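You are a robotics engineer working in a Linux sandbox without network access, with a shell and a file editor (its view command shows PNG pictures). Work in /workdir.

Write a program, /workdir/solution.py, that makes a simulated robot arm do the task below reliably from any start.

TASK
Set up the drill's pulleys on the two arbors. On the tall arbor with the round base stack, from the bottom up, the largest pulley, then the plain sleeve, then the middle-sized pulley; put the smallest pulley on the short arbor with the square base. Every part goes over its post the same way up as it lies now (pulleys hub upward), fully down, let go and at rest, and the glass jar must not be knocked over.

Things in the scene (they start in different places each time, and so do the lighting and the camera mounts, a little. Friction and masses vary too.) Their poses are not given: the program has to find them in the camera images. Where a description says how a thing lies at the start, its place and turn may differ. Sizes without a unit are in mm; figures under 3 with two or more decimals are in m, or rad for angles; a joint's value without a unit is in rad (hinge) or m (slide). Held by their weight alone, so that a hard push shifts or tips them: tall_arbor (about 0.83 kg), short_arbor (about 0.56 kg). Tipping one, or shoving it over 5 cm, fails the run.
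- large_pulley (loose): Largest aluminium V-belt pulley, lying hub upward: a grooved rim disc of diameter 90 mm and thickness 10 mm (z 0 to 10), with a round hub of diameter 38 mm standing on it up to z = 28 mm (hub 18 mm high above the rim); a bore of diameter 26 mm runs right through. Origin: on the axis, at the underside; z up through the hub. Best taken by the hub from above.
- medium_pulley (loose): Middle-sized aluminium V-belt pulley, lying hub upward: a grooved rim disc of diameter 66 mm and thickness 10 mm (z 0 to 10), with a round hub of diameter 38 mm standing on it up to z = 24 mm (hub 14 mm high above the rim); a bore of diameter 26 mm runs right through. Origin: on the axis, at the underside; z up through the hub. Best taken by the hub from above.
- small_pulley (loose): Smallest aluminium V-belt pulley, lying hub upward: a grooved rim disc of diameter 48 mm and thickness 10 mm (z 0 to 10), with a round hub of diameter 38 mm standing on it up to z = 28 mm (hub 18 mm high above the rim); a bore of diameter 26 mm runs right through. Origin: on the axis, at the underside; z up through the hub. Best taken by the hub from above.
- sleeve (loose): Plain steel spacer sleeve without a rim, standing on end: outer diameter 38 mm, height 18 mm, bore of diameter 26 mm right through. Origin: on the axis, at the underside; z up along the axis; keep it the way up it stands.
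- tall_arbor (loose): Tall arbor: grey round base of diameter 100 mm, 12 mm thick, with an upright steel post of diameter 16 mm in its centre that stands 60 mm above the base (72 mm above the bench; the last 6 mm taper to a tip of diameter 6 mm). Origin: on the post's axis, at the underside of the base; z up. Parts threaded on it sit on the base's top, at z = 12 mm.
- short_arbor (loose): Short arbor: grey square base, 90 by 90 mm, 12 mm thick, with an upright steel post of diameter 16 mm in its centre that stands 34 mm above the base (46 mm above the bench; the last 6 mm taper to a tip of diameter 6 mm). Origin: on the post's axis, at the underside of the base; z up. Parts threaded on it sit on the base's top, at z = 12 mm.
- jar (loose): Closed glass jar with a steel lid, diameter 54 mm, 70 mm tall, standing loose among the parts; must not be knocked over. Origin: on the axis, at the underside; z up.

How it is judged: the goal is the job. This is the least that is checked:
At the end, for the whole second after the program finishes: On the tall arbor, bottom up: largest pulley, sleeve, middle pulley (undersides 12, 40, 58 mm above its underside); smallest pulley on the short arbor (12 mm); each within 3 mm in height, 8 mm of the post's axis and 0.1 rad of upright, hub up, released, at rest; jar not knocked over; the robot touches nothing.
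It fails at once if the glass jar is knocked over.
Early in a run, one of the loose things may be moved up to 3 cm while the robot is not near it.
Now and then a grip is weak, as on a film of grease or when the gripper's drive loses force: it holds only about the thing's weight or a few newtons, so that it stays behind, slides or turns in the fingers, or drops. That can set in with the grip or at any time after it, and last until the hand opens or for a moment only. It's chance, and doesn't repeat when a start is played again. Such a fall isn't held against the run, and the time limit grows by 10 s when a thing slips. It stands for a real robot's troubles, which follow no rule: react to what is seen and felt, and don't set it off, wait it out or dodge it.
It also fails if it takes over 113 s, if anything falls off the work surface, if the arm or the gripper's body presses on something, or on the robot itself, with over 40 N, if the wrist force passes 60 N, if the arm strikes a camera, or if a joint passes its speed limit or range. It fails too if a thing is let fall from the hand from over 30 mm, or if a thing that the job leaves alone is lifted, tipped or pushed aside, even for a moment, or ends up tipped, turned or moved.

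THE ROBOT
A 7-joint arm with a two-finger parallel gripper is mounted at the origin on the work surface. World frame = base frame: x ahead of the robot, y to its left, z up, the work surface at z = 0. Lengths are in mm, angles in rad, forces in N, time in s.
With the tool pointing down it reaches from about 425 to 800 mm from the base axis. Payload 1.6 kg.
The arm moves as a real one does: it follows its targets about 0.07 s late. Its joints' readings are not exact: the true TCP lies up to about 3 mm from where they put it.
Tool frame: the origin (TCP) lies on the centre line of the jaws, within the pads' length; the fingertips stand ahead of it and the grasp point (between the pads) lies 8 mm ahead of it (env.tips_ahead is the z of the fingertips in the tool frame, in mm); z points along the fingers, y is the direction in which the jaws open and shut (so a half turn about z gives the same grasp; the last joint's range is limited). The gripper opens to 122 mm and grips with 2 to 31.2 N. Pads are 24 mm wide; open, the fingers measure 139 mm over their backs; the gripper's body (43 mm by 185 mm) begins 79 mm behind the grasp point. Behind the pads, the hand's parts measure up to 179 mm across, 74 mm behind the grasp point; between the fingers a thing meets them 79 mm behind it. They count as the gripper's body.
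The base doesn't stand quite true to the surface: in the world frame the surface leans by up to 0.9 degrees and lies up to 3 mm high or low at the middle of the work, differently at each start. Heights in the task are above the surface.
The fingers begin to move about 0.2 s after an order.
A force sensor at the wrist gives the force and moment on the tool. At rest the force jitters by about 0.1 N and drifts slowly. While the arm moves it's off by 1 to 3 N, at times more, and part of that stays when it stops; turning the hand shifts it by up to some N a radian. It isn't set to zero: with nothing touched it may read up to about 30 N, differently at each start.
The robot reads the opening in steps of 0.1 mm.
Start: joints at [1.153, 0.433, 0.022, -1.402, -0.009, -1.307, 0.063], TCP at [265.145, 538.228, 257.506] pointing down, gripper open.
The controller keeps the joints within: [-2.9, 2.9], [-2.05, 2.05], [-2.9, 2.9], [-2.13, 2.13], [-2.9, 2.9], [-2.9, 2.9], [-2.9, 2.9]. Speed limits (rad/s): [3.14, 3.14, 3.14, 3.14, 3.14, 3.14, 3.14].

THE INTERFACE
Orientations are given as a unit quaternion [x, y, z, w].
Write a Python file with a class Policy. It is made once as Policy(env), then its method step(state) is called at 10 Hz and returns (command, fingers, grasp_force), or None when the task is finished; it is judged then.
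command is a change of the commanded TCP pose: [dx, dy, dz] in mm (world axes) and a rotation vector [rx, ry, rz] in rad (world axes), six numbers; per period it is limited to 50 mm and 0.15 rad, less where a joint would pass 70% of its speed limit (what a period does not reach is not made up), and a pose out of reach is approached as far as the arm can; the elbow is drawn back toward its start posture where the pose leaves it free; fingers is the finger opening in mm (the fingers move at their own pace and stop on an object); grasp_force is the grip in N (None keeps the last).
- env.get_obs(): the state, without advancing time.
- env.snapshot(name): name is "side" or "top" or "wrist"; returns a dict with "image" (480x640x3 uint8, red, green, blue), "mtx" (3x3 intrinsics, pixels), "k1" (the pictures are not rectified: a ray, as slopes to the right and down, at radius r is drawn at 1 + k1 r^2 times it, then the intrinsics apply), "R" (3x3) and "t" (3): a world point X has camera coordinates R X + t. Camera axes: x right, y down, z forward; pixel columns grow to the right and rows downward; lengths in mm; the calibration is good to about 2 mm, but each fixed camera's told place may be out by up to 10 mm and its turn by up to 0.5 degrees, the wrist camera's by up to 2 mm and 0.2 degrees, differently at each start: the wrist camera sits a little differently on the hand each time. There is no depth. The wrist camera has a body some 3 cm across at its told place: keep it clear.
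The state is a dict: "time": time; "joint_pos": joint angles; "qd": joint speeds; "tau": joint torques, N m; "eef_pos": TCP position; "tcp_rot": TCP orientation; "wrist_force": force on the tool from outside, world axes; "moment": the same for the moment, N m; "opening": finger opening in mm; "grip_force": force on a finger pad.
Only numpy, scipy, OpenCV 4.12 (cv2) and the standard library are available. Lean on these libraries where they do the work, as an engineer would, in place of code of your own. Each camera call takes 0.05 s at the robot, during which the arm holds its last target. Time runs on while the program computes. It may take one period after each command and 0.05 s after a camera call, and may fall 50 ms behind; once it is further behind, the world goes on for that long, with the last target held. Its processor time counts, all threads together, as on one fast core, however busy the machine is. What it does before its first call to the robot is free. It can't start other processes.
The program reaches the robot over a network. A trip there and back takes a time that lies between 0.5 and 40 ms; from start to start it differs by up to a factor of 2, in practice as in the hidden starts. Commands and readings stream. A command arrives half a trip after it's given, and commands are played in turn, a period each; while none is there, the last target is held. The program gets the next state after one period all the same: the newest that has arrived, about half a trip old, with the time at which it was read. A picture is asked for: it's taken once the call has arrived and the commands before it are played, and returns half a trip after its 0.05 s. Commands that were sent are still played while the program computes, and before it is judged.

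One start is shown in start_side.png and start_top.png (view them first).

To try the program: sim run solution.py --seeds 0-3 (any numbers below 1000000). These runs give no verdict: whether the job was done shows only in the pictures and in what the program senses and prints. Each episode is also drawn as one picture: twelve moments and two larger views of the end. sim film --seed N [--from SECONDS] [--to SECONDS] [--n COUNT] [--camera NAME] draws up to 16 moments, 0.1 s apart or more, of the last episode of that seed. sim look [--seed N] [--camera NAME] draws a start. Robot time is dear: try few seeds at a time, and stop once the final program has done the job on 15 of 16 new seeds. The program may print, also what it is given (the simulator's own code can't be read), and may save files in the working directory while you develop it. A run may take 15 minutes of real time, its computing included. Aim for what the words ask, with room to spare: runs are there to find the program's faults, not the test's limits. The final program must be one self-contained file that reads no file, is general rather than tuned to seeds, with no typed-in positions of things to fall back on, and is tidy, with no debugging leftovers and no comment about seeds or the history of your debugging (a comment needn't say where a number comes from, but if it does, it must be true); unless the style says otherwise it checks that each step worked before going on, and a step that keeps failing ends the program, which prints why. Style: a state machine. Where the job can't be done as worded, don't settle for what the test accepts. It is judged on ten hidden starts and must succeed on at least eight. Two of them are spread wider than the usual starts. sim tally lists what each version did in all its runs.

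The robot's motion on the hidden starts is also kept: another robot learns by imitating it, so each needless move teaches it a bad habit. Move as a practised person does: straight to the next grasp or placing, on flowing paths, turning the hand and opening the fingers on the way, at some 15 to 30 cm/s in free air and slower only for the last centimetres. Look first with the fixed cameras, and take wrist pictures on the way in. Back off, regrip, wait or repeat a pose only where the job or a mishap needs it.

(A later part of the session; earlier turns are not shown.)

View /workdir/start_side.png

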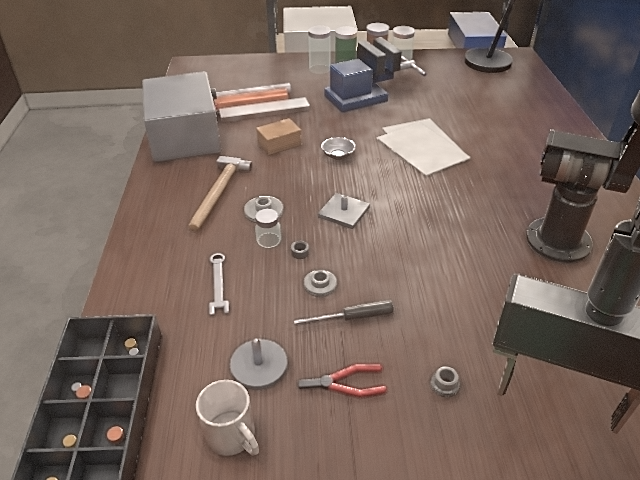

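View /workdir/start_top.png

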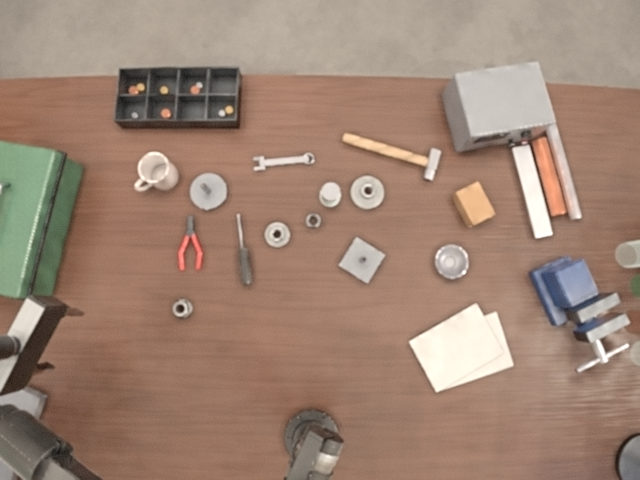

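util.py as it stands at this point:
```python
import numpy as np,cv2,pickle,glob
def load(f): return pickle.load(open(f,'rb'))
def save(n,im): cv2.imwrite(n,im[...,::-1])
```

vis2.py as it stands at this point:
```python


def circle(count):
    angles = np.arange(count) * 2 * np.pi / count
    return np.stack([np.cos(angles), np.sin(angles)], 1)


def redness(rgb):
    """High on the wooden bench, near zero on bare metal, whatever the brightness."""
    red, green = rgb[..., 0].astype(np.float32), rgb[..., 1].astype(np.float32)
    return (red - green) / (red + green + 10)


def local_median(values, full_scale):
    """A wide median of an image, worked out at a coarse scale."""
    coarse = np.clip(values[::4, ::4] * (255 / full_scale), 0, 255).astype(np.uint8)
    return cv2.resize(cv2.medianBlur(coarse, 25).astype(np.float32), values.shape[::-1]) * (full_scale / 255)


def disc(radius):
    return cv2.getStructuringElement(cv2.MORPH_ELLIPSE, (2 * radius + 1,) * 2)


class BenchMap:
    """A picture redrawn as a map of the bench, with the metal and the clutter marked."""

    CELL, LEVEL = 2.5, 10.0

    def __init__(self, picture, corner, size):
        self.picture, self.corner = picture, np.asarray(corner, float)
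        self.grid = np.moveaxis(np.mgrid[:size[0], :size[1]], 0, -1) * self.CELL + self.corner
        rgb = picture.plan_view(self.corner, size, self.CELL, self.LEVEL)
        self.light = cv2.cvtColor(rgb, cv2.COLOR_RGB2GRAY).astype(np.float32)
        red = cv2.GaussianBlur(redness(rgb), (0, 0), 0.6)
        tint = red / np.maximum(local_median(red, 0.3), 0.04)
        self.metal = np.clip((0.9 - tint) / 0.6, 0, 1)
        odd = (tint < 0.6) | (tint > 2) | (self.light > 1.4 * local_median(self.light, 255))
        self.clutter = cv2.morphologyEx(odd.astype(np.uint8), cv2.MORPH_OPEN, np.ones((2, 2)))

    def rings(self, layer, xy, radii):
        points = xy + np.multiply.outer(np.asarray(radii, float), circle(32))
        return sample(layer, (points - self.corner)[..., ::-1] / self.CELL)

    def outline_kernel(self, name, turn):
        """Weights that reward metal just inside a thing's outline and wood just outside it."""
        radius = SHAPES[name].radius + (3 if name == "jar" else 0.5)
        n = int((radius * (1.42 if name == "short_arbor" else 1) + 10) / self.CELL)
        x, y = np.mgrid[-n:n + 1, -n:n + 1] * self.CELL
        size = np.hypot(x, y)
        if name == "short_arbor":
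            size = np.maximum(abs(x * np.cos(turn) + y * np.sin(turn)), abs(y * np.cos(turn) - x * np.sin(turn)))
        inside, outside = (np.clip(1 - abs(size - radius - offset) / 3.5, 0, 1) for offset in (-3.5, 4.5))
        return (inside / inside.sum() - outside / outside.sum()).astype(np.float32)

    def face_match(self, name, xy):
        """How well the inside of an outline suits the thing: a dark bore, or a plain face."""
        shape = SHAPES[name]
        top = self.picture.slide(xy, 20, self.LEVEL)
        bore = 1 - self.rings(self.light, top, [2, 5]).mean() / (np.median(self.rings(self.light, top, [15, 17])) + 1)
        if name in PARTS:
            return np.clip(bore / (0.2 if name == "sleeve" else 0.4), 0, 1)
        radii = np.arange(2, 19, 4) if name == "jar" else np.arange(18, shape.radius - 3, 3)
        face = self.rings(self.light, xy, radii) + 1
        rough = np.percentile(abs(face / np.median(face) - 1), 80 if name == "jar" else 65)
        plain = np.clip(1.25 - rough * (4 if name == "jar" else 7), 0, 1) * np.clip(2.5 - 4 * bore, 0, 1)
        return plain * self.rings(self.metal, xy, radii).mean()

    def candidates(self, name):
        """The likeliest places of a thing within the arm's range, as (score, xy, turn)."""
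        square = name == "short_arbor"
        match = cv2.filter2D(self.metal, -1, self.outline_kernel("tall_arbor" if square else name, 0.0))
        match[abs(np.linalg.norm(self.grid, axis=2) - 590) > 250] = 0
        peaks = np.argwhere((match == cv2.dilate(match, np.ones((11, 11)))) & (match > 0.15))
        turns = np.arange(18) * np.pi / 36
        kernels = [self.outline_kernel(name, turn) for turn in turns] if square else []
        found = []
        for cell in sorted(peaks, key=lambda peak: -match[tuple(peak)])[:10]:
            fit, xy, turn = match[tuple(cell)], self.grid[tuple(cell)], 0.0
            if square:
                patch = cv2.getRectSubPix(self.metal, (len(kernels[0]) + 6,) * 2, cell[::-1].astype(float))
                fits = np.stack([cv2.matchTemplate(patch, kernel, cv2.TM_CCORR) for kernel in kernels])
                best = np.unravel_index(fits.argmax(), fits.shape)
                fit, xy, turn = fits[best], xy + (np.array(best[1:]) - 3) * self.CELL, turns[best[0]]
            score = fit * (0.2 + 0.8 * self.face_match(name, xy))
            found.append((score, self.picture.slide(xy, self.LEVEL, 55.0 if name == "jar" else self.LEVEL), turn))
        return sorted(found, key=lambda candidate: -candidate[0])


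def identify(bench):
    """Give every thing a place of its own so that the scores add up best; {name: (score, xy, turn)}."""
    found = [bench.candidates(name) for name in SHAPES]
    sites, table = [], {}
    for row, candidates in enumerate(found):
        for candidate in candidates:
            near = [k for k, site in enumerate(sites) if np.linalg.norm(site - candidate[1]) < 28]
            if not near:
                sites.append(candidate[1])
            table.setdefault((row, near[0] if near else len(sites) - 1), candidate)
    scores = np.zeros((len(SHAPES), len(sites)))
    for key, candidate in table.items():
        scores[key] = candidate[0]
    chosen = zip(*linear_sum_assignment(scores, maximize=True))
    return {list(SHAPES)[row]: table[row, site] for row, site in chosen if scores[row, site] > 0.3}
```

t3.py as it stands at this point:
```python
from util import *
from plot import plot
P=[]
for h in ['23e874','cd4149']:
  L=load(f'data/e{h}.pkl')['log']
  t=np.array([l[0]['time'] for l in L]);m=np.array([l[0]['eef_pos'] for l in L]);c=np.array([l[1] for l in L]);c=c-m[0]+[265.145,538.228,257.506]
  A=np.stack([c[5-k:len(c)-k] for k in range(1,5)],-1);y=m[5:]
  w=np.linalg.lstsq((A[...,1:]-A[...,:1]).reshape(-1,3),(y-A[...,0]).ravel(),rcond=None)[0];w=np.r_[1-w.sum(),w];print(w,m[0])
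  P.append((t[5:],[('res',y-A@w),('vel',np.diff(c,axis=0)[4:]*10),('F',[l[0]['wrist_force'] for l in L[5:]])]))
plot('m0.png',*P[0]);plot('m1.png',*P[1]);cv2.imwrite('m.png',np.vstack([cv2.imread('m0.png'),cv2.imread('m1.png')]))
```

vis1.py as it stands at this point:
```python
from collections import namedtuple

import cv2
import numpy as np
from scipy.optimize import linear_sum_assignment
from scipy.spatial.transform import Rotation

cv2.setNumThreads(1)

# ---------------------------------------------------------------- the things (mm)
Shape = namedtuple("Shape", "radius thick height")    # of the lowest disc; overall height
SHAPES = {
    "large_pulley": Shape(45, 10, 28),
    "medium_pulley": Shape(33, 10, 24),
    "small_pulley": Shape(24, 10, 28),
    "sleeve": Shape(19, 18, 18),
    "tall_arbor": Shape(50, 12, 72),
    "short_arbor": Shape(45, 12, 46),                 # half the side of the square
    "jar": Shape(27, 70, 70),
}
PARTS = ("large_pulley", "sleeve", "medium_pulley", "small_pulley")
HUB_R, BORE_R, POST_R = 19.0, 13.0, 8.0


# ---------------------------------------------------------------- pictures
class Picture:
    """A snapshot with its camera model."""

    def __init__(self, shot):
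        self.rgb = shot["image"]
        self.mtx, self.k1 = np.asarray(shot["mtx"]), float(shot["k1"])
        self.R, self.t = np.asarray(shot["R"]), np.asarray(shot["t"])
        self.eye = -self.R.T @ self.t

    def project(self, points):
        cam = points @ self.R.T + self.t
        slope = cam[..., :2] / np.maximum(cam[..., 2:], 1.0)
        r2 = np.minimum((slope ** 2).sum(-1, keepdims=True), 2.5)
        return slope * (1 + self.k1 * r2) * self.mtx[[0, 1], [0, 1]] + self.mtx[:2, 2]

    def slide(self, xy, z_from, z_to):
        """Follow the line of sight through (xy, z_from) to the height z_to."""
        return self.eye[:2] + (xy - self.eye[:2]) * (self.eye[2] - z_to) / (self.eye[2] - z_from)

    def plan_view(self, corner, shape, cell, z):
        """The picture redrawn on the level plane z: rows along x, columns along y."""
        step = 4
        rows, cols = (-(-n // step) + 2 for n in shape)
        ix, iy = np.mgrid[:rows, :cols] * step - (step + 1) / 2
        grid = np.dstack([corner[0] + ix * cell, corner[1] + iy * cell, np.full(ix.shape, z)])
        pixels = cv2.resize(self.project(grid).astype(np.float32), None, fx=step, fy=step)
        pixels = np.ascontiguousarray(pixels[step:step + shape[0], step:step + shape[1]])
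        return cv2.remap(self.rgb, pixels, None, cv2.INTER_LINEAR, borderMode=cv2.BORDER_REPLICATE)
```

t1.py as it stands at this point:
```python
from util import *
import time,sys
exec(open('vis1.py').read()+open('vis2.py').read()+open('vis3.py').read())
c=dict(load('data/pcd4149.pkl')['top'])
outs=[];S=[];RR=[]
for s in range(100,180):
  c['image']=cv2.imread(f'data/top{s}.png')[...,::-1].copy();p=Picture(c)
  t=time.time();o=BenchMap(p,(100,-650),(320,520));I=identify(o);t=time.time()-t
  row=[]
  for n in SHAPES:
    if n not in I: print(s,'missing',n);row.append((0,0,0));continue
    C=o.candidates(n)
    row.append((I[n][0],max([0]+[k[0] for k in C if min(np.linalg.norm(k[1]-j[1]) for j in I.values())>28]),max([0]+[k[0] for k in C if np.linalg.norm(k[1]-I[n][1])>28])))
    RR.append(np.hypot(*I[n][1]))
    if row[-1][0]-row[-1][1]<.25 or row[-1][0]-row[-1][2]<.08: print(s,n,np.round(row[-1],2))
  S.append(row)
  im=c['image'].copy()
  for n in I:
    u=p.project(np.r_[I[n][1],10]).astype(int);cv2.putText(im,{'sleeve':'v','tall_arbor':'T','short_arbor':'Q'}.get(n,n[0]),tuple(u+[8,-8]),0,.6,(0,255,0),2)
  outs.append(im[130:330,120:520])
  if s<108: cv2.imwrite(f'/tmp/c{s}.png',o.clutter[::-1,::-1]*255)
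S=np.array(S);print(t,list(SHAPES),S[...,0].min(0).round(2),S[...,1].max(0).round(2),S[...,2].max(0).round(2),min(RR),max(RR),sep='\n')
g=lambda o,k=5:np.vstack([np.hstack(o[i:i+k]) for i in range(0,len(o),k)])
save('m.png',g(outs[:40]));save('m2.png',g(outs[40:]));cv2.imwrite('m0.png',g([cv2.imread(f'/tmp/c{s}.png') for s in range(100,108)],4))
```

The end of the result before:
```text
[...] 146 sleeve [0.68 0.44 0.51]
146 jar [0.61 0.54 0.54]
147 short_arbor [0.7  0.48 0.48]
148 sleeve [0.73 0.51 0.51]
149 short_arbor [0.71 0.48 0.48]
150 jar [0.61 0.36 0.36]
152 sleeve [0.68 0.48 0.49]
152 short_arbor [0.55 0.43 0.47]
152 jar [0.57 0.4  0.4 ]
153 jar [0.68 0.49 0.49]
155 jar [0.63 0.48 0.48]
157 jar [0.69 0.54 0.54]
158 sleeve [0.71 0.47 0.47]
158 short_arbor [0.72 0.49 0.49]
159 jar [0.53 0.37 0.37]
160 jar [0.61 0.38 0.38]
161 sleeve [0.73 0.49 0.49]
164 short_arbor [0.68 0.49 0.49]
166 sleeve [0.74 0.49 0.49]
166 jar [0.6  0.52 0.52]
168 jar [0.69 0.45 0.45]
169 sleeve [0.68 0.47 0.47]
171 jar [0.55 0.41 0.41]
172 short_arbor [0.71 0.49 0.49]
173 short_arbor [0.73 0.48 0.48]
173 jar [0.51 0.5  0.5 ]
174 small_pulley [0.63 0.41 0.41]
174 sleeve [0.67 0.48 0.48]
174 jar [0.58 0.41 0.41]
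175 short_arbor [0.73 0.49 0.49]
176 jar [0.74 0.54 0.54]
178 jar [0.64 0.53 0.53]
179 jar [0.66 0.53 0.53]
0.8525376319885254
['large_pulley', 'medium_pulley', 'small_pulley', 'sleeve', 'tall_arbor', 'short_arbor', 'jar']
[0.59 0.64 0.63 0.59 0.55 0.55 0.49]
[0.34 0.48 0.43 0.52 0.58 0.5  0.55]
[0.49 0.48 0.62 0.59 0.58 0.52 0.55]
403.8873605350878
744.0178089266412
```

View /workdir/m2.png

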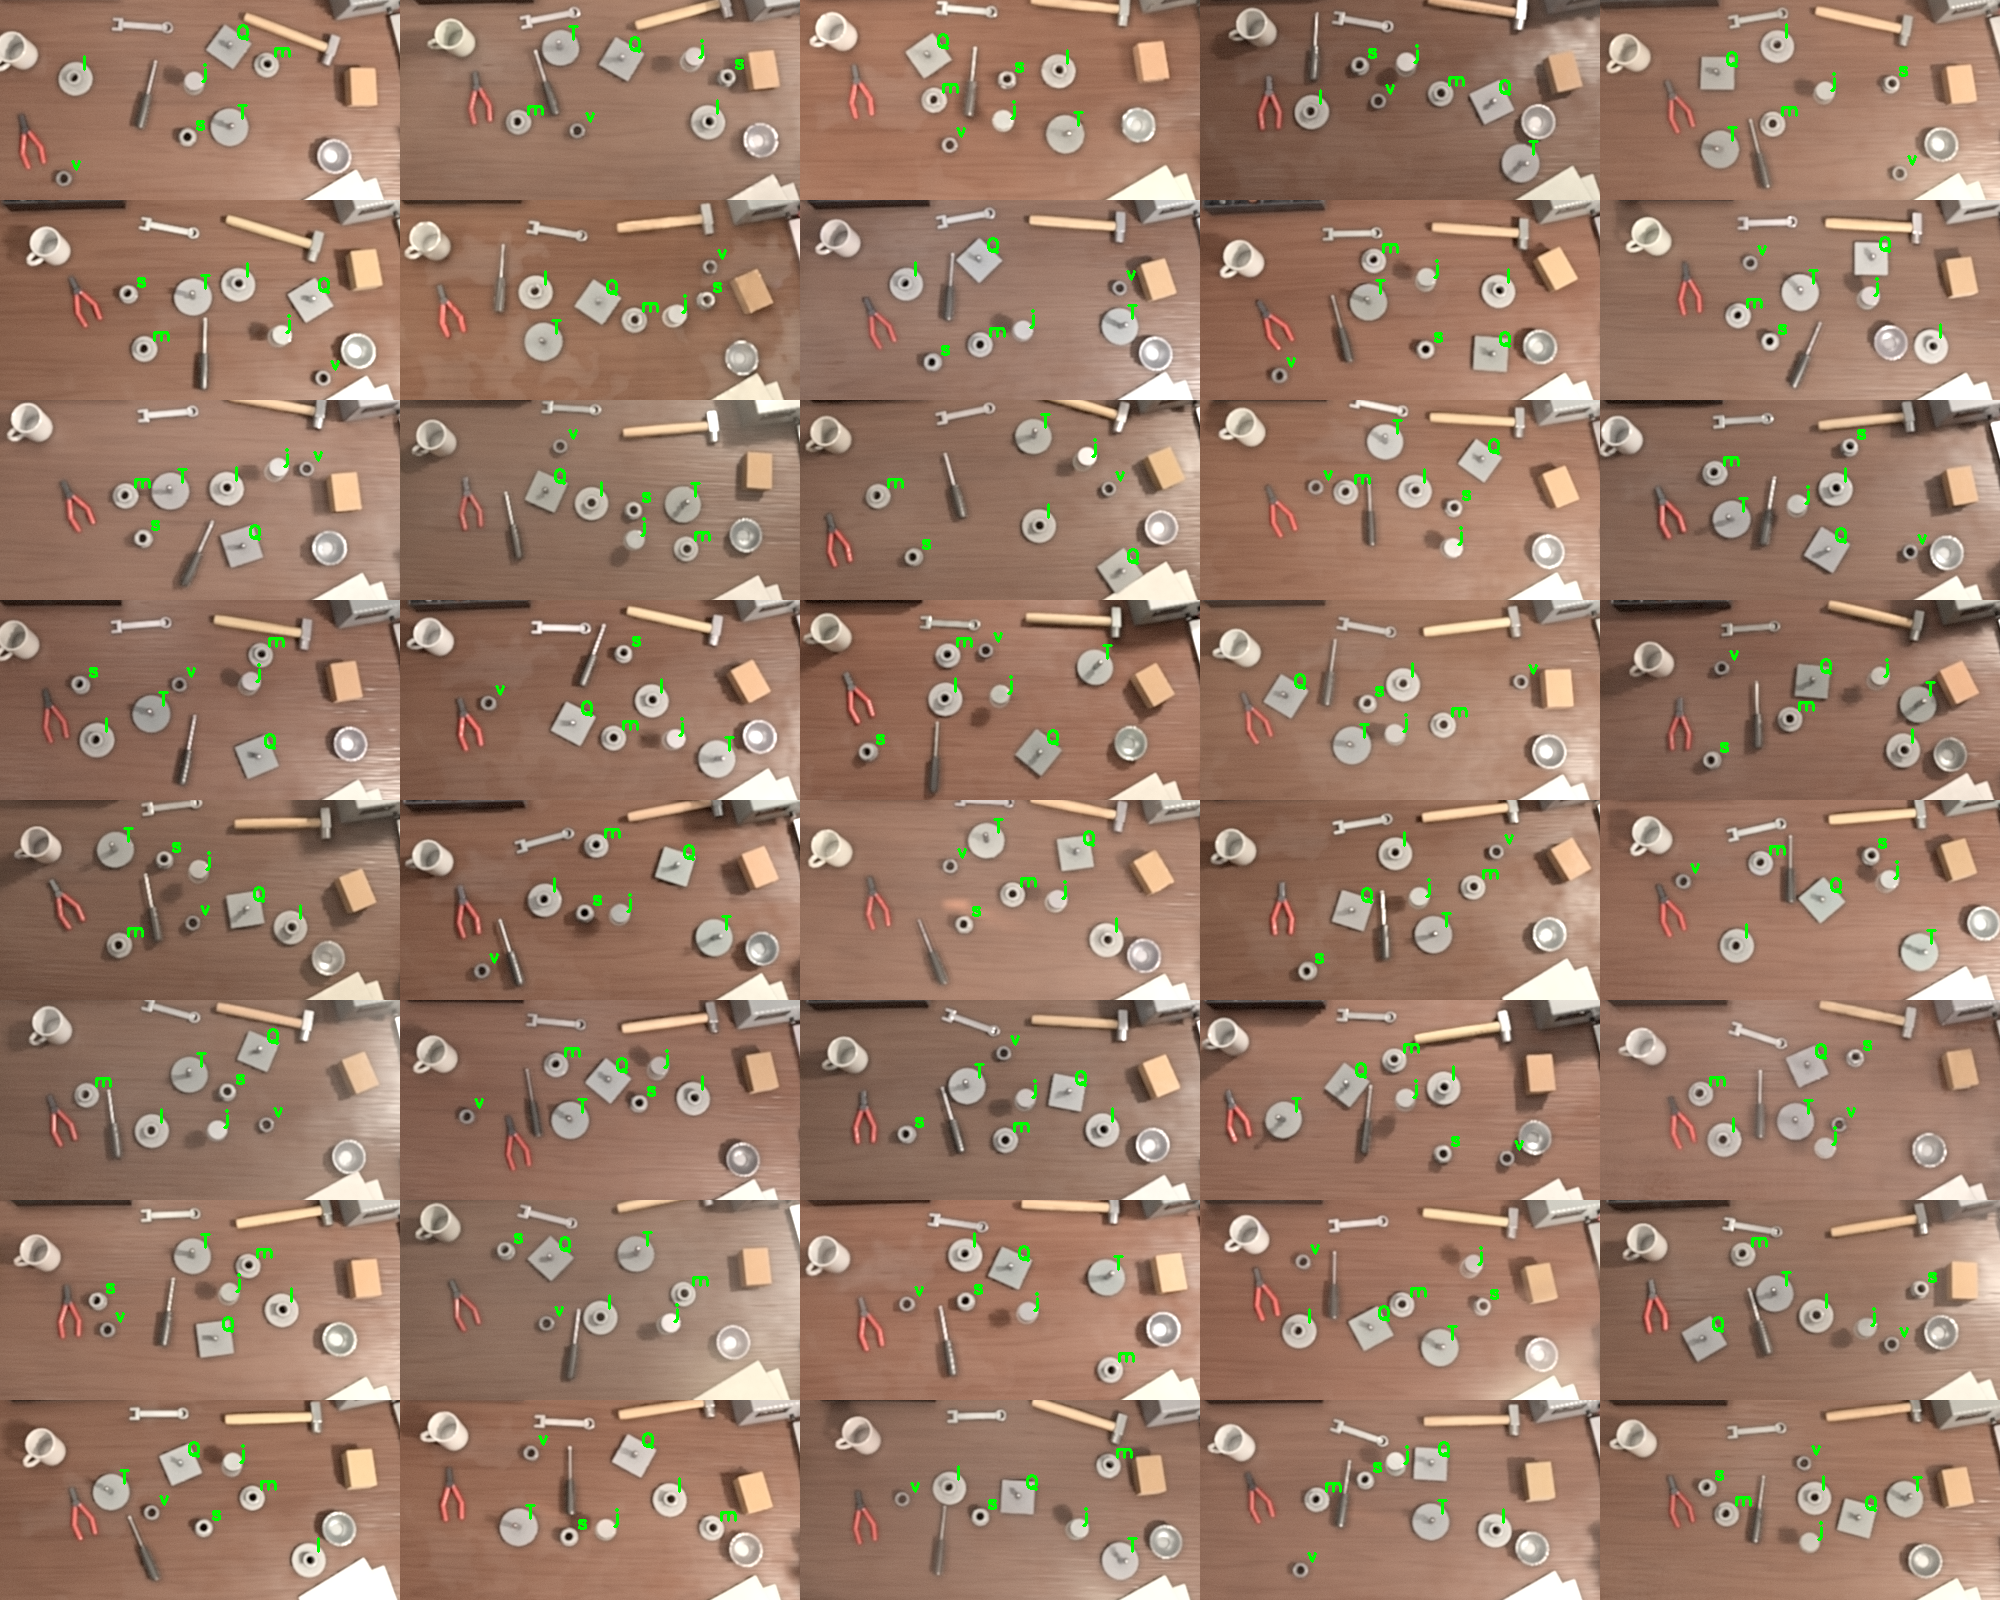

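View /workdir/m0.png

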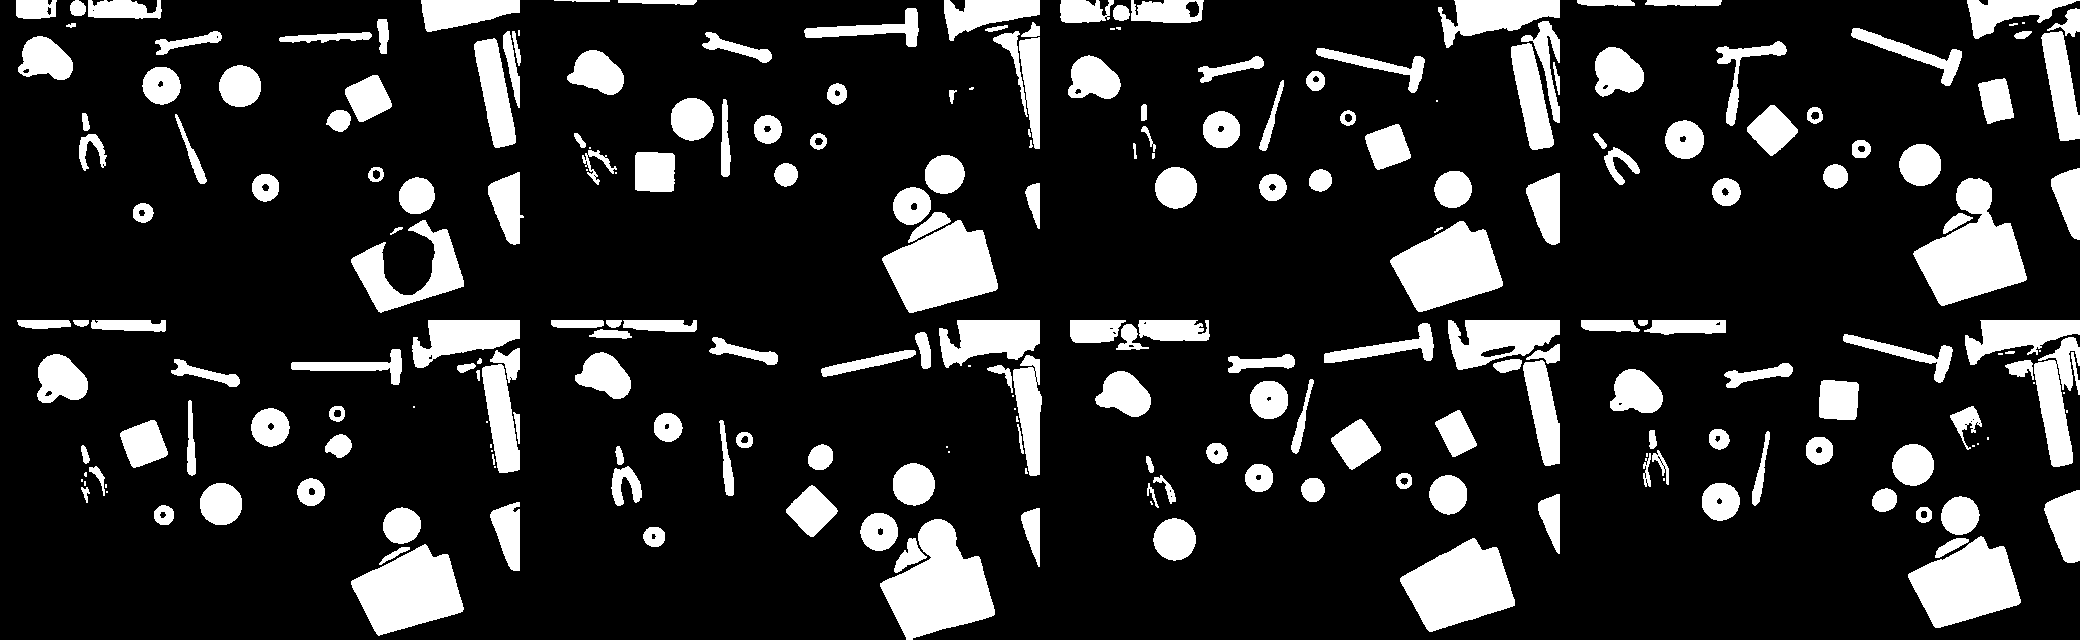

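```bash
cd /workdir; python3 - <<'E'
s=open('vis2.py').read()
a=s.index('def local_median');b=s.index('def disc')
s=s[:a]+'''def background(values, is_wood):
    """The local mean of an image over the wood alone."""
    weight = is_wood[::4, ::4] + np.float32(1e-4)
    total, count = (cv2.GaussianBlur(layer, (0, 0), 5) for layer in (values[::4, ::4] * weight, weight))
    return cv2.resize(total / count, values.shape[::-1])


'''+s[b:]
a=s.index('        red = cv2.GaussianBlur(redness(rgb)');b=s.index('    def rings')
s=s[:a]+'''        red, yellow = (cv2.GaussianBlur(redness(channels), (0, 0), 0.6) for channels in (rgb, rgb[..., 1:]))
        is_wood = (abs(red / np.median(red[::4, ::4]) - 1) < 0.5) & (yellow < np.median(yellow[::4, ::4]) + 0.04)
        tint = red / np.maximum(background(red, is_wood), 0.03)
        self.metal = np.clip((0.9 - tint) / 0.6, 0, 1)
        odd = (tint < 0.6) | (tint > 1.7) | ((yellow > background(yellow, is_wood) + 0.035)
                                            & (self.light > 1.1 * background(self.light, is_wood)))
        self.clutter = cv2.morphologyEx(odd.astype(np.uint8), cv2.MORPH_OPEN, np.ones((2, 2)))

'''+s[b:]
a=s.index('    def face_match');b=s.index('    def candidates')
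s=s[:a]+'''    def face_match(self, name, xy):
        """How well the inside of an outline suits the thing: a dark bore, or a plain face."""
        shape = SHAPES[name]
        top = self.picture.slide(xy, 20, self.LEVEL)
        bore = self.rings(self.light, top, [2, 5]).mean() / (np.median(self.rings(self.light, top, [15, 17])) + 1)
        if name == "sleeve":
            bore = max(bore, self.rings(self.light, top, [2, 5]).mean() / (np.median(self.rings(self.light, xy, [30])) + 1))
        if name in PARTS:
            return np.clip((1 - bore) / (0.15 if name == "sleeve" else 0.4), 0, 1)
        radii = np.arange(2, 19, 4) if name == "jar" else np.arange(18, shape.radius - 3, 3)
        face = self.rings(self.light, xy, radii) + 1
        rough = np.percentile(abs(face / np.median(face) - 1), 80 if name == "jar" else 65)
        plain = np.clip(1.25 - rough * (4 if name == "jar" else 7), 0, 1) * np.clip(4 * bore - 1.5, 0, 1)
        return plain * self.rings(self.metal, xy, radii).mean()

    def isolation(self, name, xy):
        """Low for a patch of metal that is only a corner of something bigger."""
        reach = SHAPES[name].radius * (1.42 if name == "short_arbor" else 1) + (6 if name == "jar" else 0)
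        return np.clip(1.1 - 1.5 * self.rings(self.metal, xy, [reach + 7, reach + 11]).mean(), 0.3, 1)

'''+s[b:]
s=s.replace('self.face_match(name, xy))','self.face_match(name, xy)) * self.isolation(name, xy)')
open('vis2.py','w').write(s)
E
python3 t1.py; cat > t5.py <<'E'
from util import *
exec(open('vis1.py').read()+open('vis2.py').read()+open('vis3.py').read())
outs=[]
for h in ['23e874','cd4149']:
  d=load(f'data/e{h}.pkl')
  for n,xy,tag,sh,s0,s1 in d['pics'][::2]:
    p=Picture(sh);b=BenchMap(p,xy-120,(96,96));im=p.plan_view(xy-120,(96,96),2.5,10);im2=im.copy();im2[b.clutter>0]=(0,0,255)
    outs.append(cv2.resize(np.hstack([im,im2]),None,fx=2.5,fy=2.5))
cv2.imwrite('m1.png',np.vstack([np.hstack(outs[i:i+4]) for i in range(0,12,4)])[...,::-1])
import cProfile
p=Picture(d['top']);cProfile.run('identify(BenchMap(p,(100,-650),(320,520)))',sort='tottime')
E
python3 t5.py | head -16
```

View /workdir/m1.png

View /workdir/m0.png

```text
109 jar [0.54 0.41 0.41]
120 jar [0.56 0.36 0.36]
142 tall_arbor [0.71 0.58 0.58]
142 short_arbor [0.62 0.44 0.44]
146 jar [0.61 0.4  0.4 ]
152 short_arbor [0.37 0.19 0.47]
166 jar [0.6  0.39 0.39]
173 jar [0.51 0.38 0.38]
174 small_pulley [0.62 0.38 0.38]
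0.843956470489502
['large_pulley', 'medium_pulley', 'small_pulley', 'sleeve', 'tall_arbor', 'short_arbor', 'jar']
[0.51 0.65 0.62 0.59 0.51 0.37 0.46]
[0.29 0.16 0.4  0.35 0.58 0.44 0.41]
[0.29 0.36 0.6  0.55 0.58 0.51 0.41]
403.8873605350878
744.0178089266412
         29945 function calls in 0.861 seconds

   Ordered by: internal time

   ncalls  tottime  percall  cumtime  percall filename:lineno(function)
      180    0.470    0.003    0.470    0.003 {matchTemplate}
        7    0.312    0.045    0.312    0.045 {filter2D}
     1229    0.008    0.000    0.013    0.000 _linalg.py:2623(norm)
        7    0.005    0.001    0.841    0.120 <string>:131(candidates)
      642    0.004    0.000    0.004    0.000 {method 'reduce' of 'numpy.ufunc' objects}
      291    0.003    0.000    0.003    0.000 {remap}
      290    0.003    0.000    0.015    0.000 <string>:96(rings)
      290    0.003    0.000    0.006    0.000 <string>:56(circle)
      300    0.003    0.000    0.003    0.000 shape_base.py:380(stack)
        7    0.002    0.000    0.002    0.000 {method 'nonzero' of 'numpy.ndarray' objects}
      292    0.002    0.000    0.005    0.000 _methods.py:117(_mean)
```

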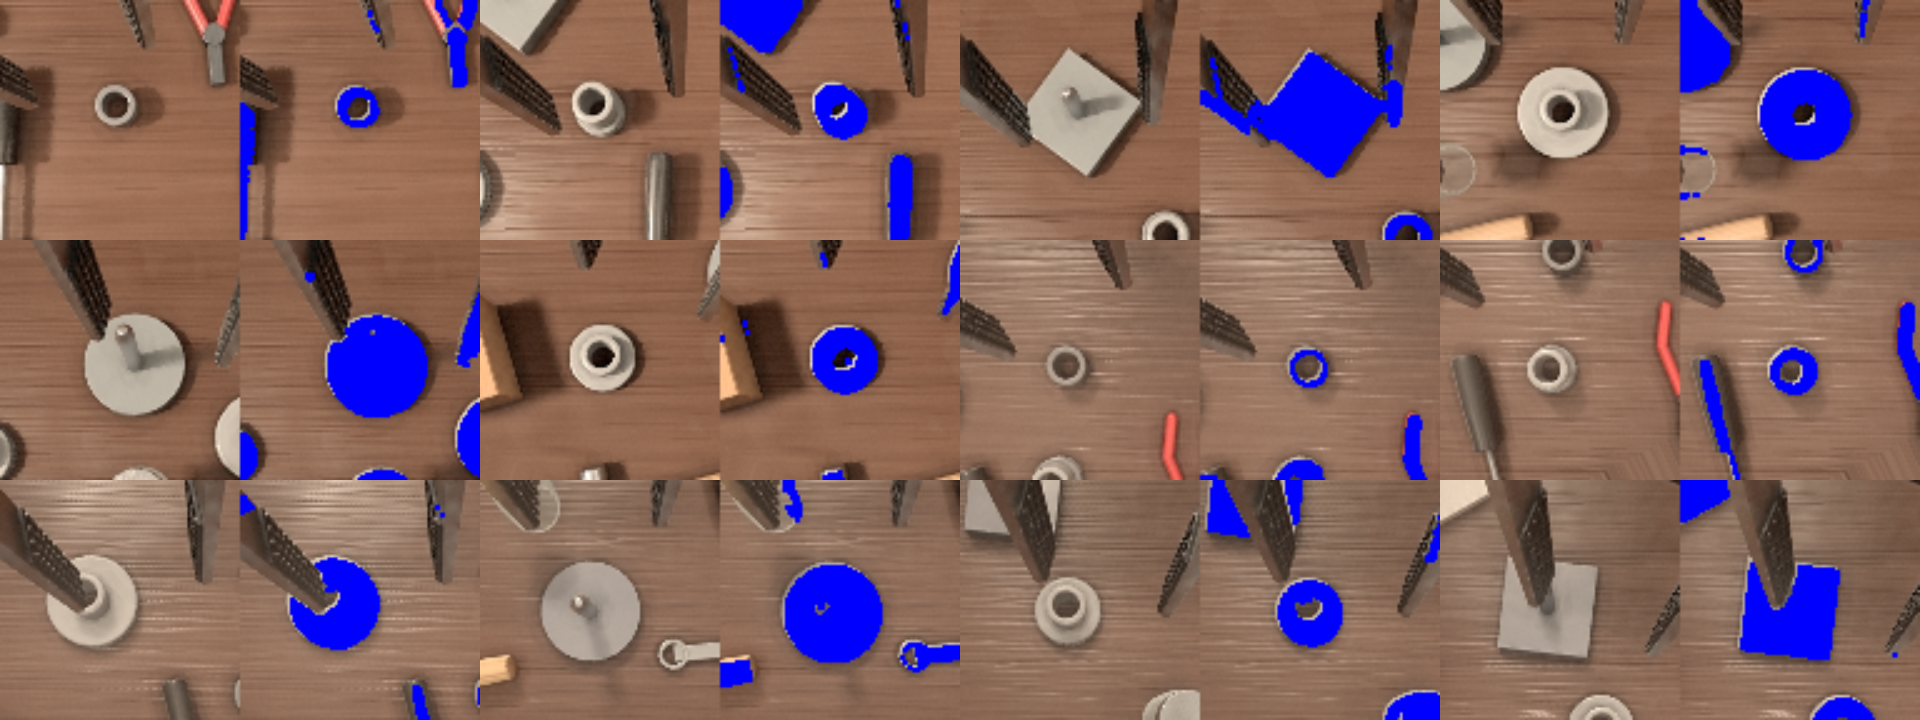

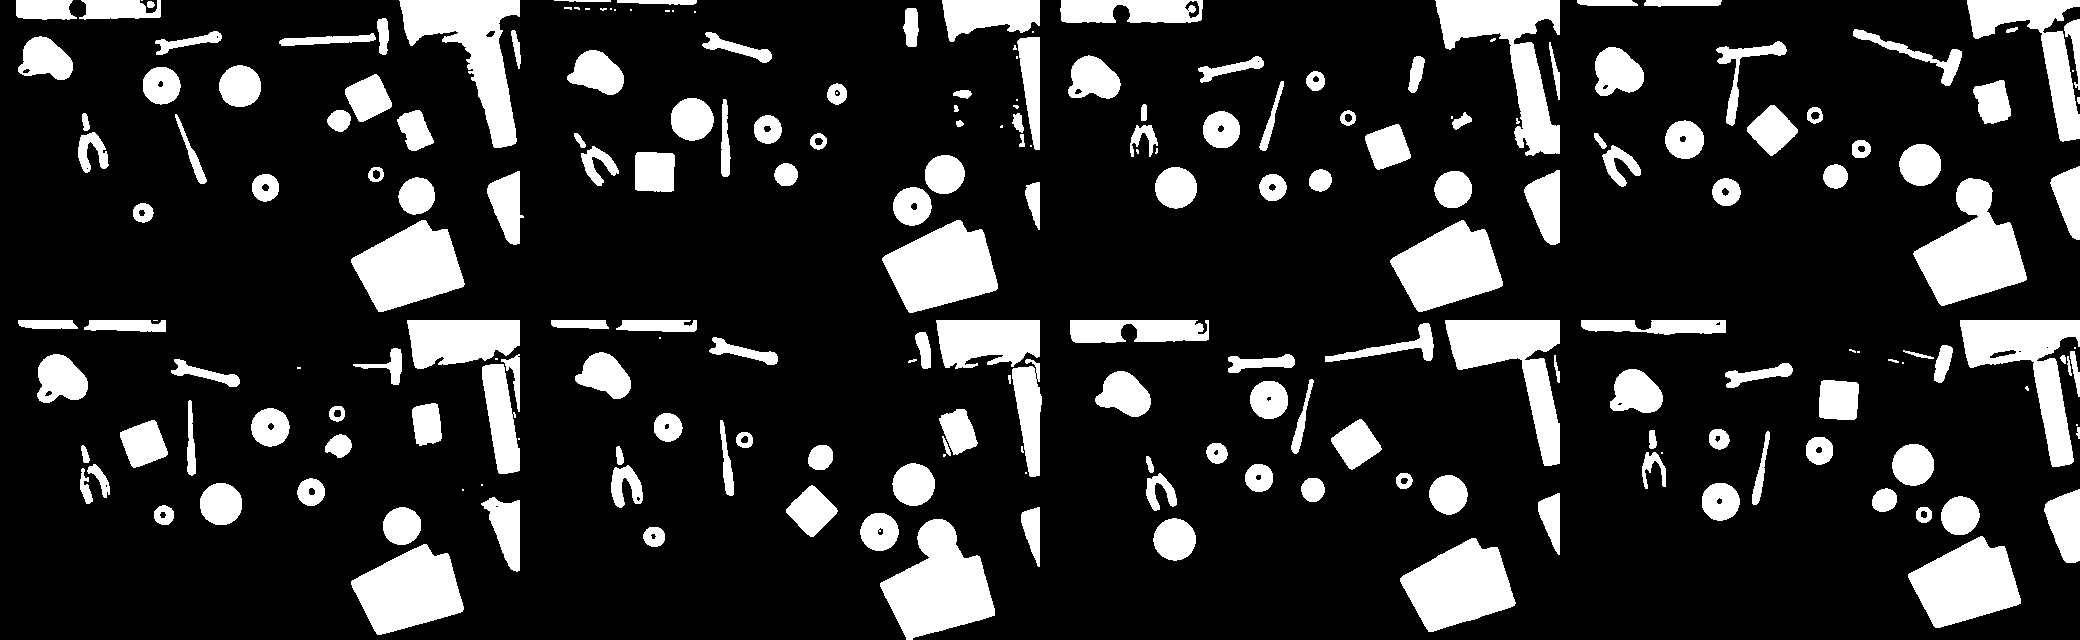

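```bash
cd /workdir; python3 - <<'E'
s=open('vis2.py').read()
a=s.index('        red, yellow =');b=s.index('        self.clutter =')
s=s[:a]+'''        red = cv2.GaussianBlur(redness(rgb), (0, 0), 0.6)
        usual_light = cv2.resize(cv2.medianBlur(self.light[::4, ::4].astype(np.uint8), 25), size[::-1])
        bright = self.light > 1.27 * usual_light
        is_wood = (abs(red / np.median(red[::4, ::4]) - 1) < 0.5) & ~bright
        tint = red / np.maximum(background(red, is_wood), 0.03)
        self.metal = np.clip((0.9 - tint) / 0.6, 0, 1)
        odd = (tint < 0.6) | (tint > 1.7) | bright
'''+s[b:]
s=s.replace('''cv2.filter2D(self.metal, -1, self.outline_kernel("tall_arbor" if square else name, 0.0))''','''fftconvolve(self.metal, self.outline_kernel("tall_arbor" if square else name, 0.0), "same")''')
s=s.replace('''kernels = [self.outline_kernel(name, turn) for turn in turns] if square else []''','''kernels = np.stack([self.outline_kernel(name, turn) for turn in turns])''')
s=s.replace('''np.stack([cv2.matchTemplate(patch, kernel, cv2.TM_CCORR) for kernel in kernels])''','''np.tensordot(kernels, sliding_window_view(patch, kernels.shape[1:]), ((1, 2), (2, 3)))''')
open('vis2.py','w').write(s)
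s=open('vis1.py').read()
s=s.replace('from scipy.optimize','from numpy.lib.stride_tricks import sliding_window_view\nfrom scipy.optimize').replace('from scipy.spatial.t','from scipy.signal import fftconvolve\nfrom scipy.spatial.t')
open('vis1.py','w').write(s)
E
python3 t1.py; cat > t6.py <<'E'
from util import *
exec(open('vis1.py').read()+open('vis2.py').read()+open('vis3.py').read())
np.set_printoptions(precision=2,suppress=True,linewidth=200)
c=dict(load('data/pcd4149.pkl')['top']);A=[];B=[];ims=[]
for s in range(100,180):
  c['image']=cv2.imread(f'data/top{s}.png')[...,::-1].copy();p=Picture(c)
  o=BenchMap(p,(100,-650),(320,520));I=identify(o)
  bowl=[k for k in o.candidates('tall_arbor') if min(np.linalg.norm(k[1]-j[1]) for j in I.values())>28 and k[1][1]<-200 and 400<k[1][0]<620 and k[1][1]>-460][:1]
  for L,k in ((A,I['tall_arbor']),)+tuple((B,b) for b in bowl):
    pr=np.median(o.rings(o.light,k[1],np.arange(14,46,3)),axis=1)
    m=np.median(o.rings(o.metal,k[1],np.arange(36,60,1)),axis=1)
    L.append([k[0],np.ptp(pr)/pr.mean(),36+m.sum()/m[0]-.5])
    if s in(105,124,142,103,136): ims.append(cv2.resize(p.plan_view(k[1]-70,(56,56),2.5,10),None,fx=4,fy=4,interpolation=2))
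for L in(A,B): print(len(L));print(np.percentile(L,[0,5,50,95,100],axis=0))
save('m1.png',np.hstack(ims))
E
python3 t6.py
```

View /workdir/m1.png

View /workdir/m0.png

```text
109 jar [0.54 0.41 0.41]
120 jar [0.56 0.36 0.36]
142 tall_arbor [0.71 0.58 0.58]
142 short_arbor [0.62 0.44 0.44]
146 jar [0.61 0.4  0.4 ]
152 short_arbor [0.37 0.19 0.47]
166 jar [0.6  0.39 0.39]
173 jar [0.51 0.38 0.38]
174 small_pulley [0.62 0.39 0.39]
0.09879398345947266
['large_pulley', 'medium_pulley', 'small_pulley', 'sleeve', 'tall_arbor', 'short_arbor', 'jar']
[0.51 0.65 0.62 0.59 0.5  0.37 0.46]
[0.28 0.11 0.4  0.16 0.58 0.44 0.41]
[0.28 0.36 0.6  0.55 0.58 0.51 0.41]
403.8873605350878
744.0178089266412
80
[[ 0.5   0.05 50.71]
 [ 0.63  0.06 51.43]
 [ 0.79  0.09 52.6 ]
 [ 0.87  0.13 54.07]
 [ 0.88  0.16 54.45]]
53
[[ 0.09  0.14 45.98]
 [ 0.1   0.18 46.32]
 [ 0.17  0.33 48.07]
 [ 0.38  0.46 49.95]
 [ 0.58  0.48 50.18]]
```

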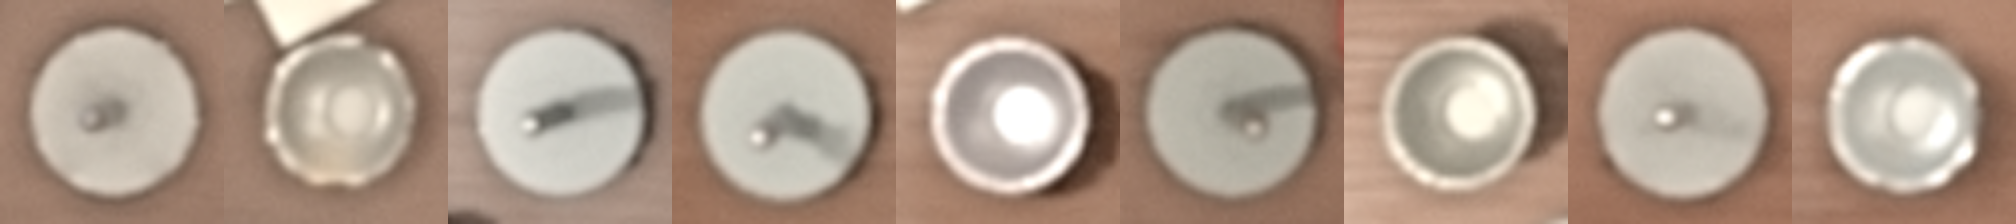

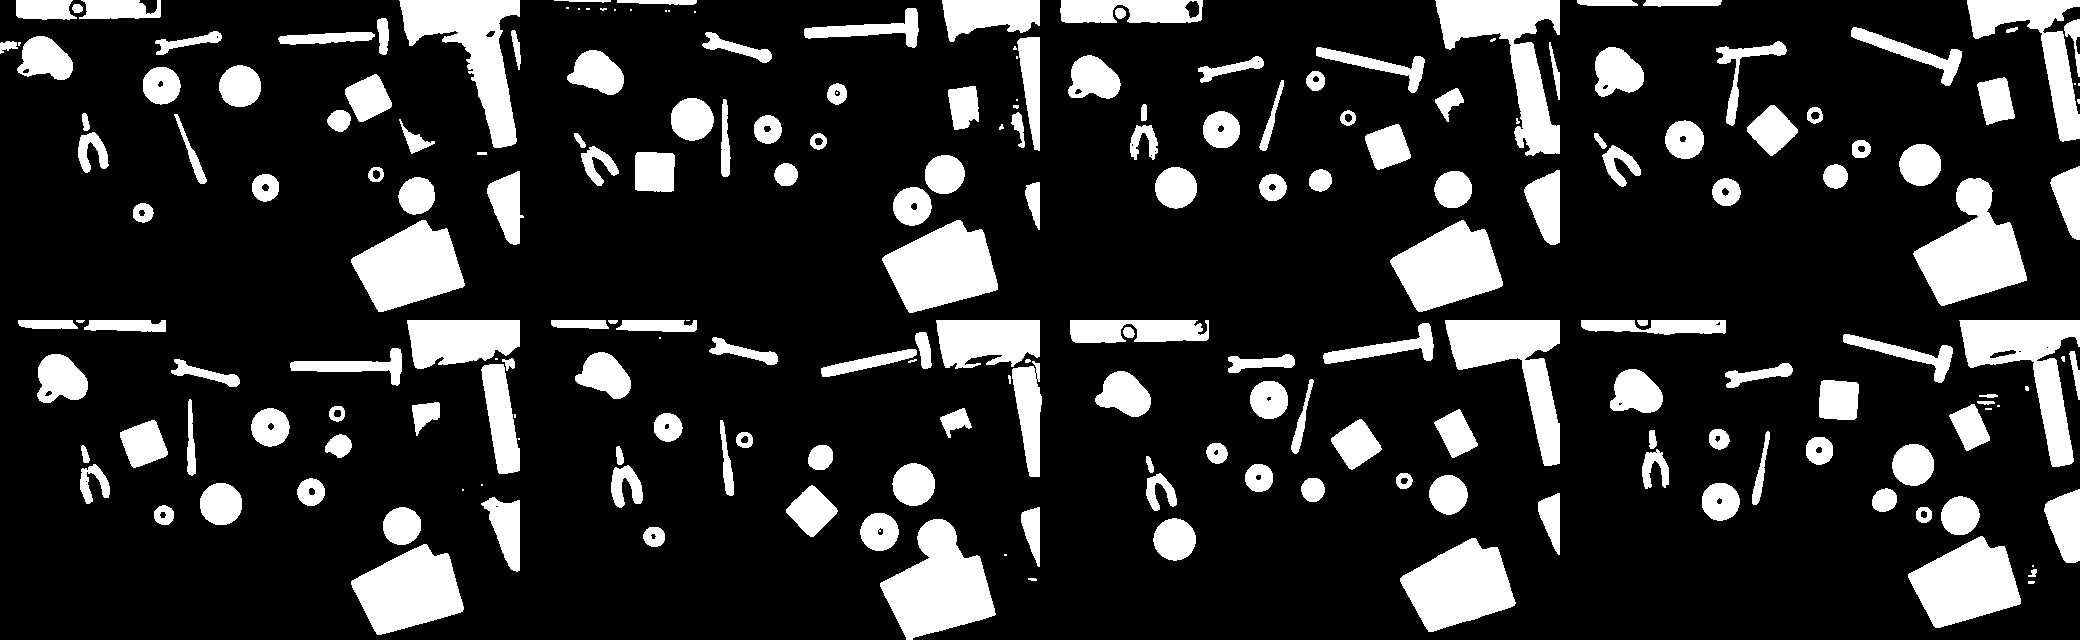

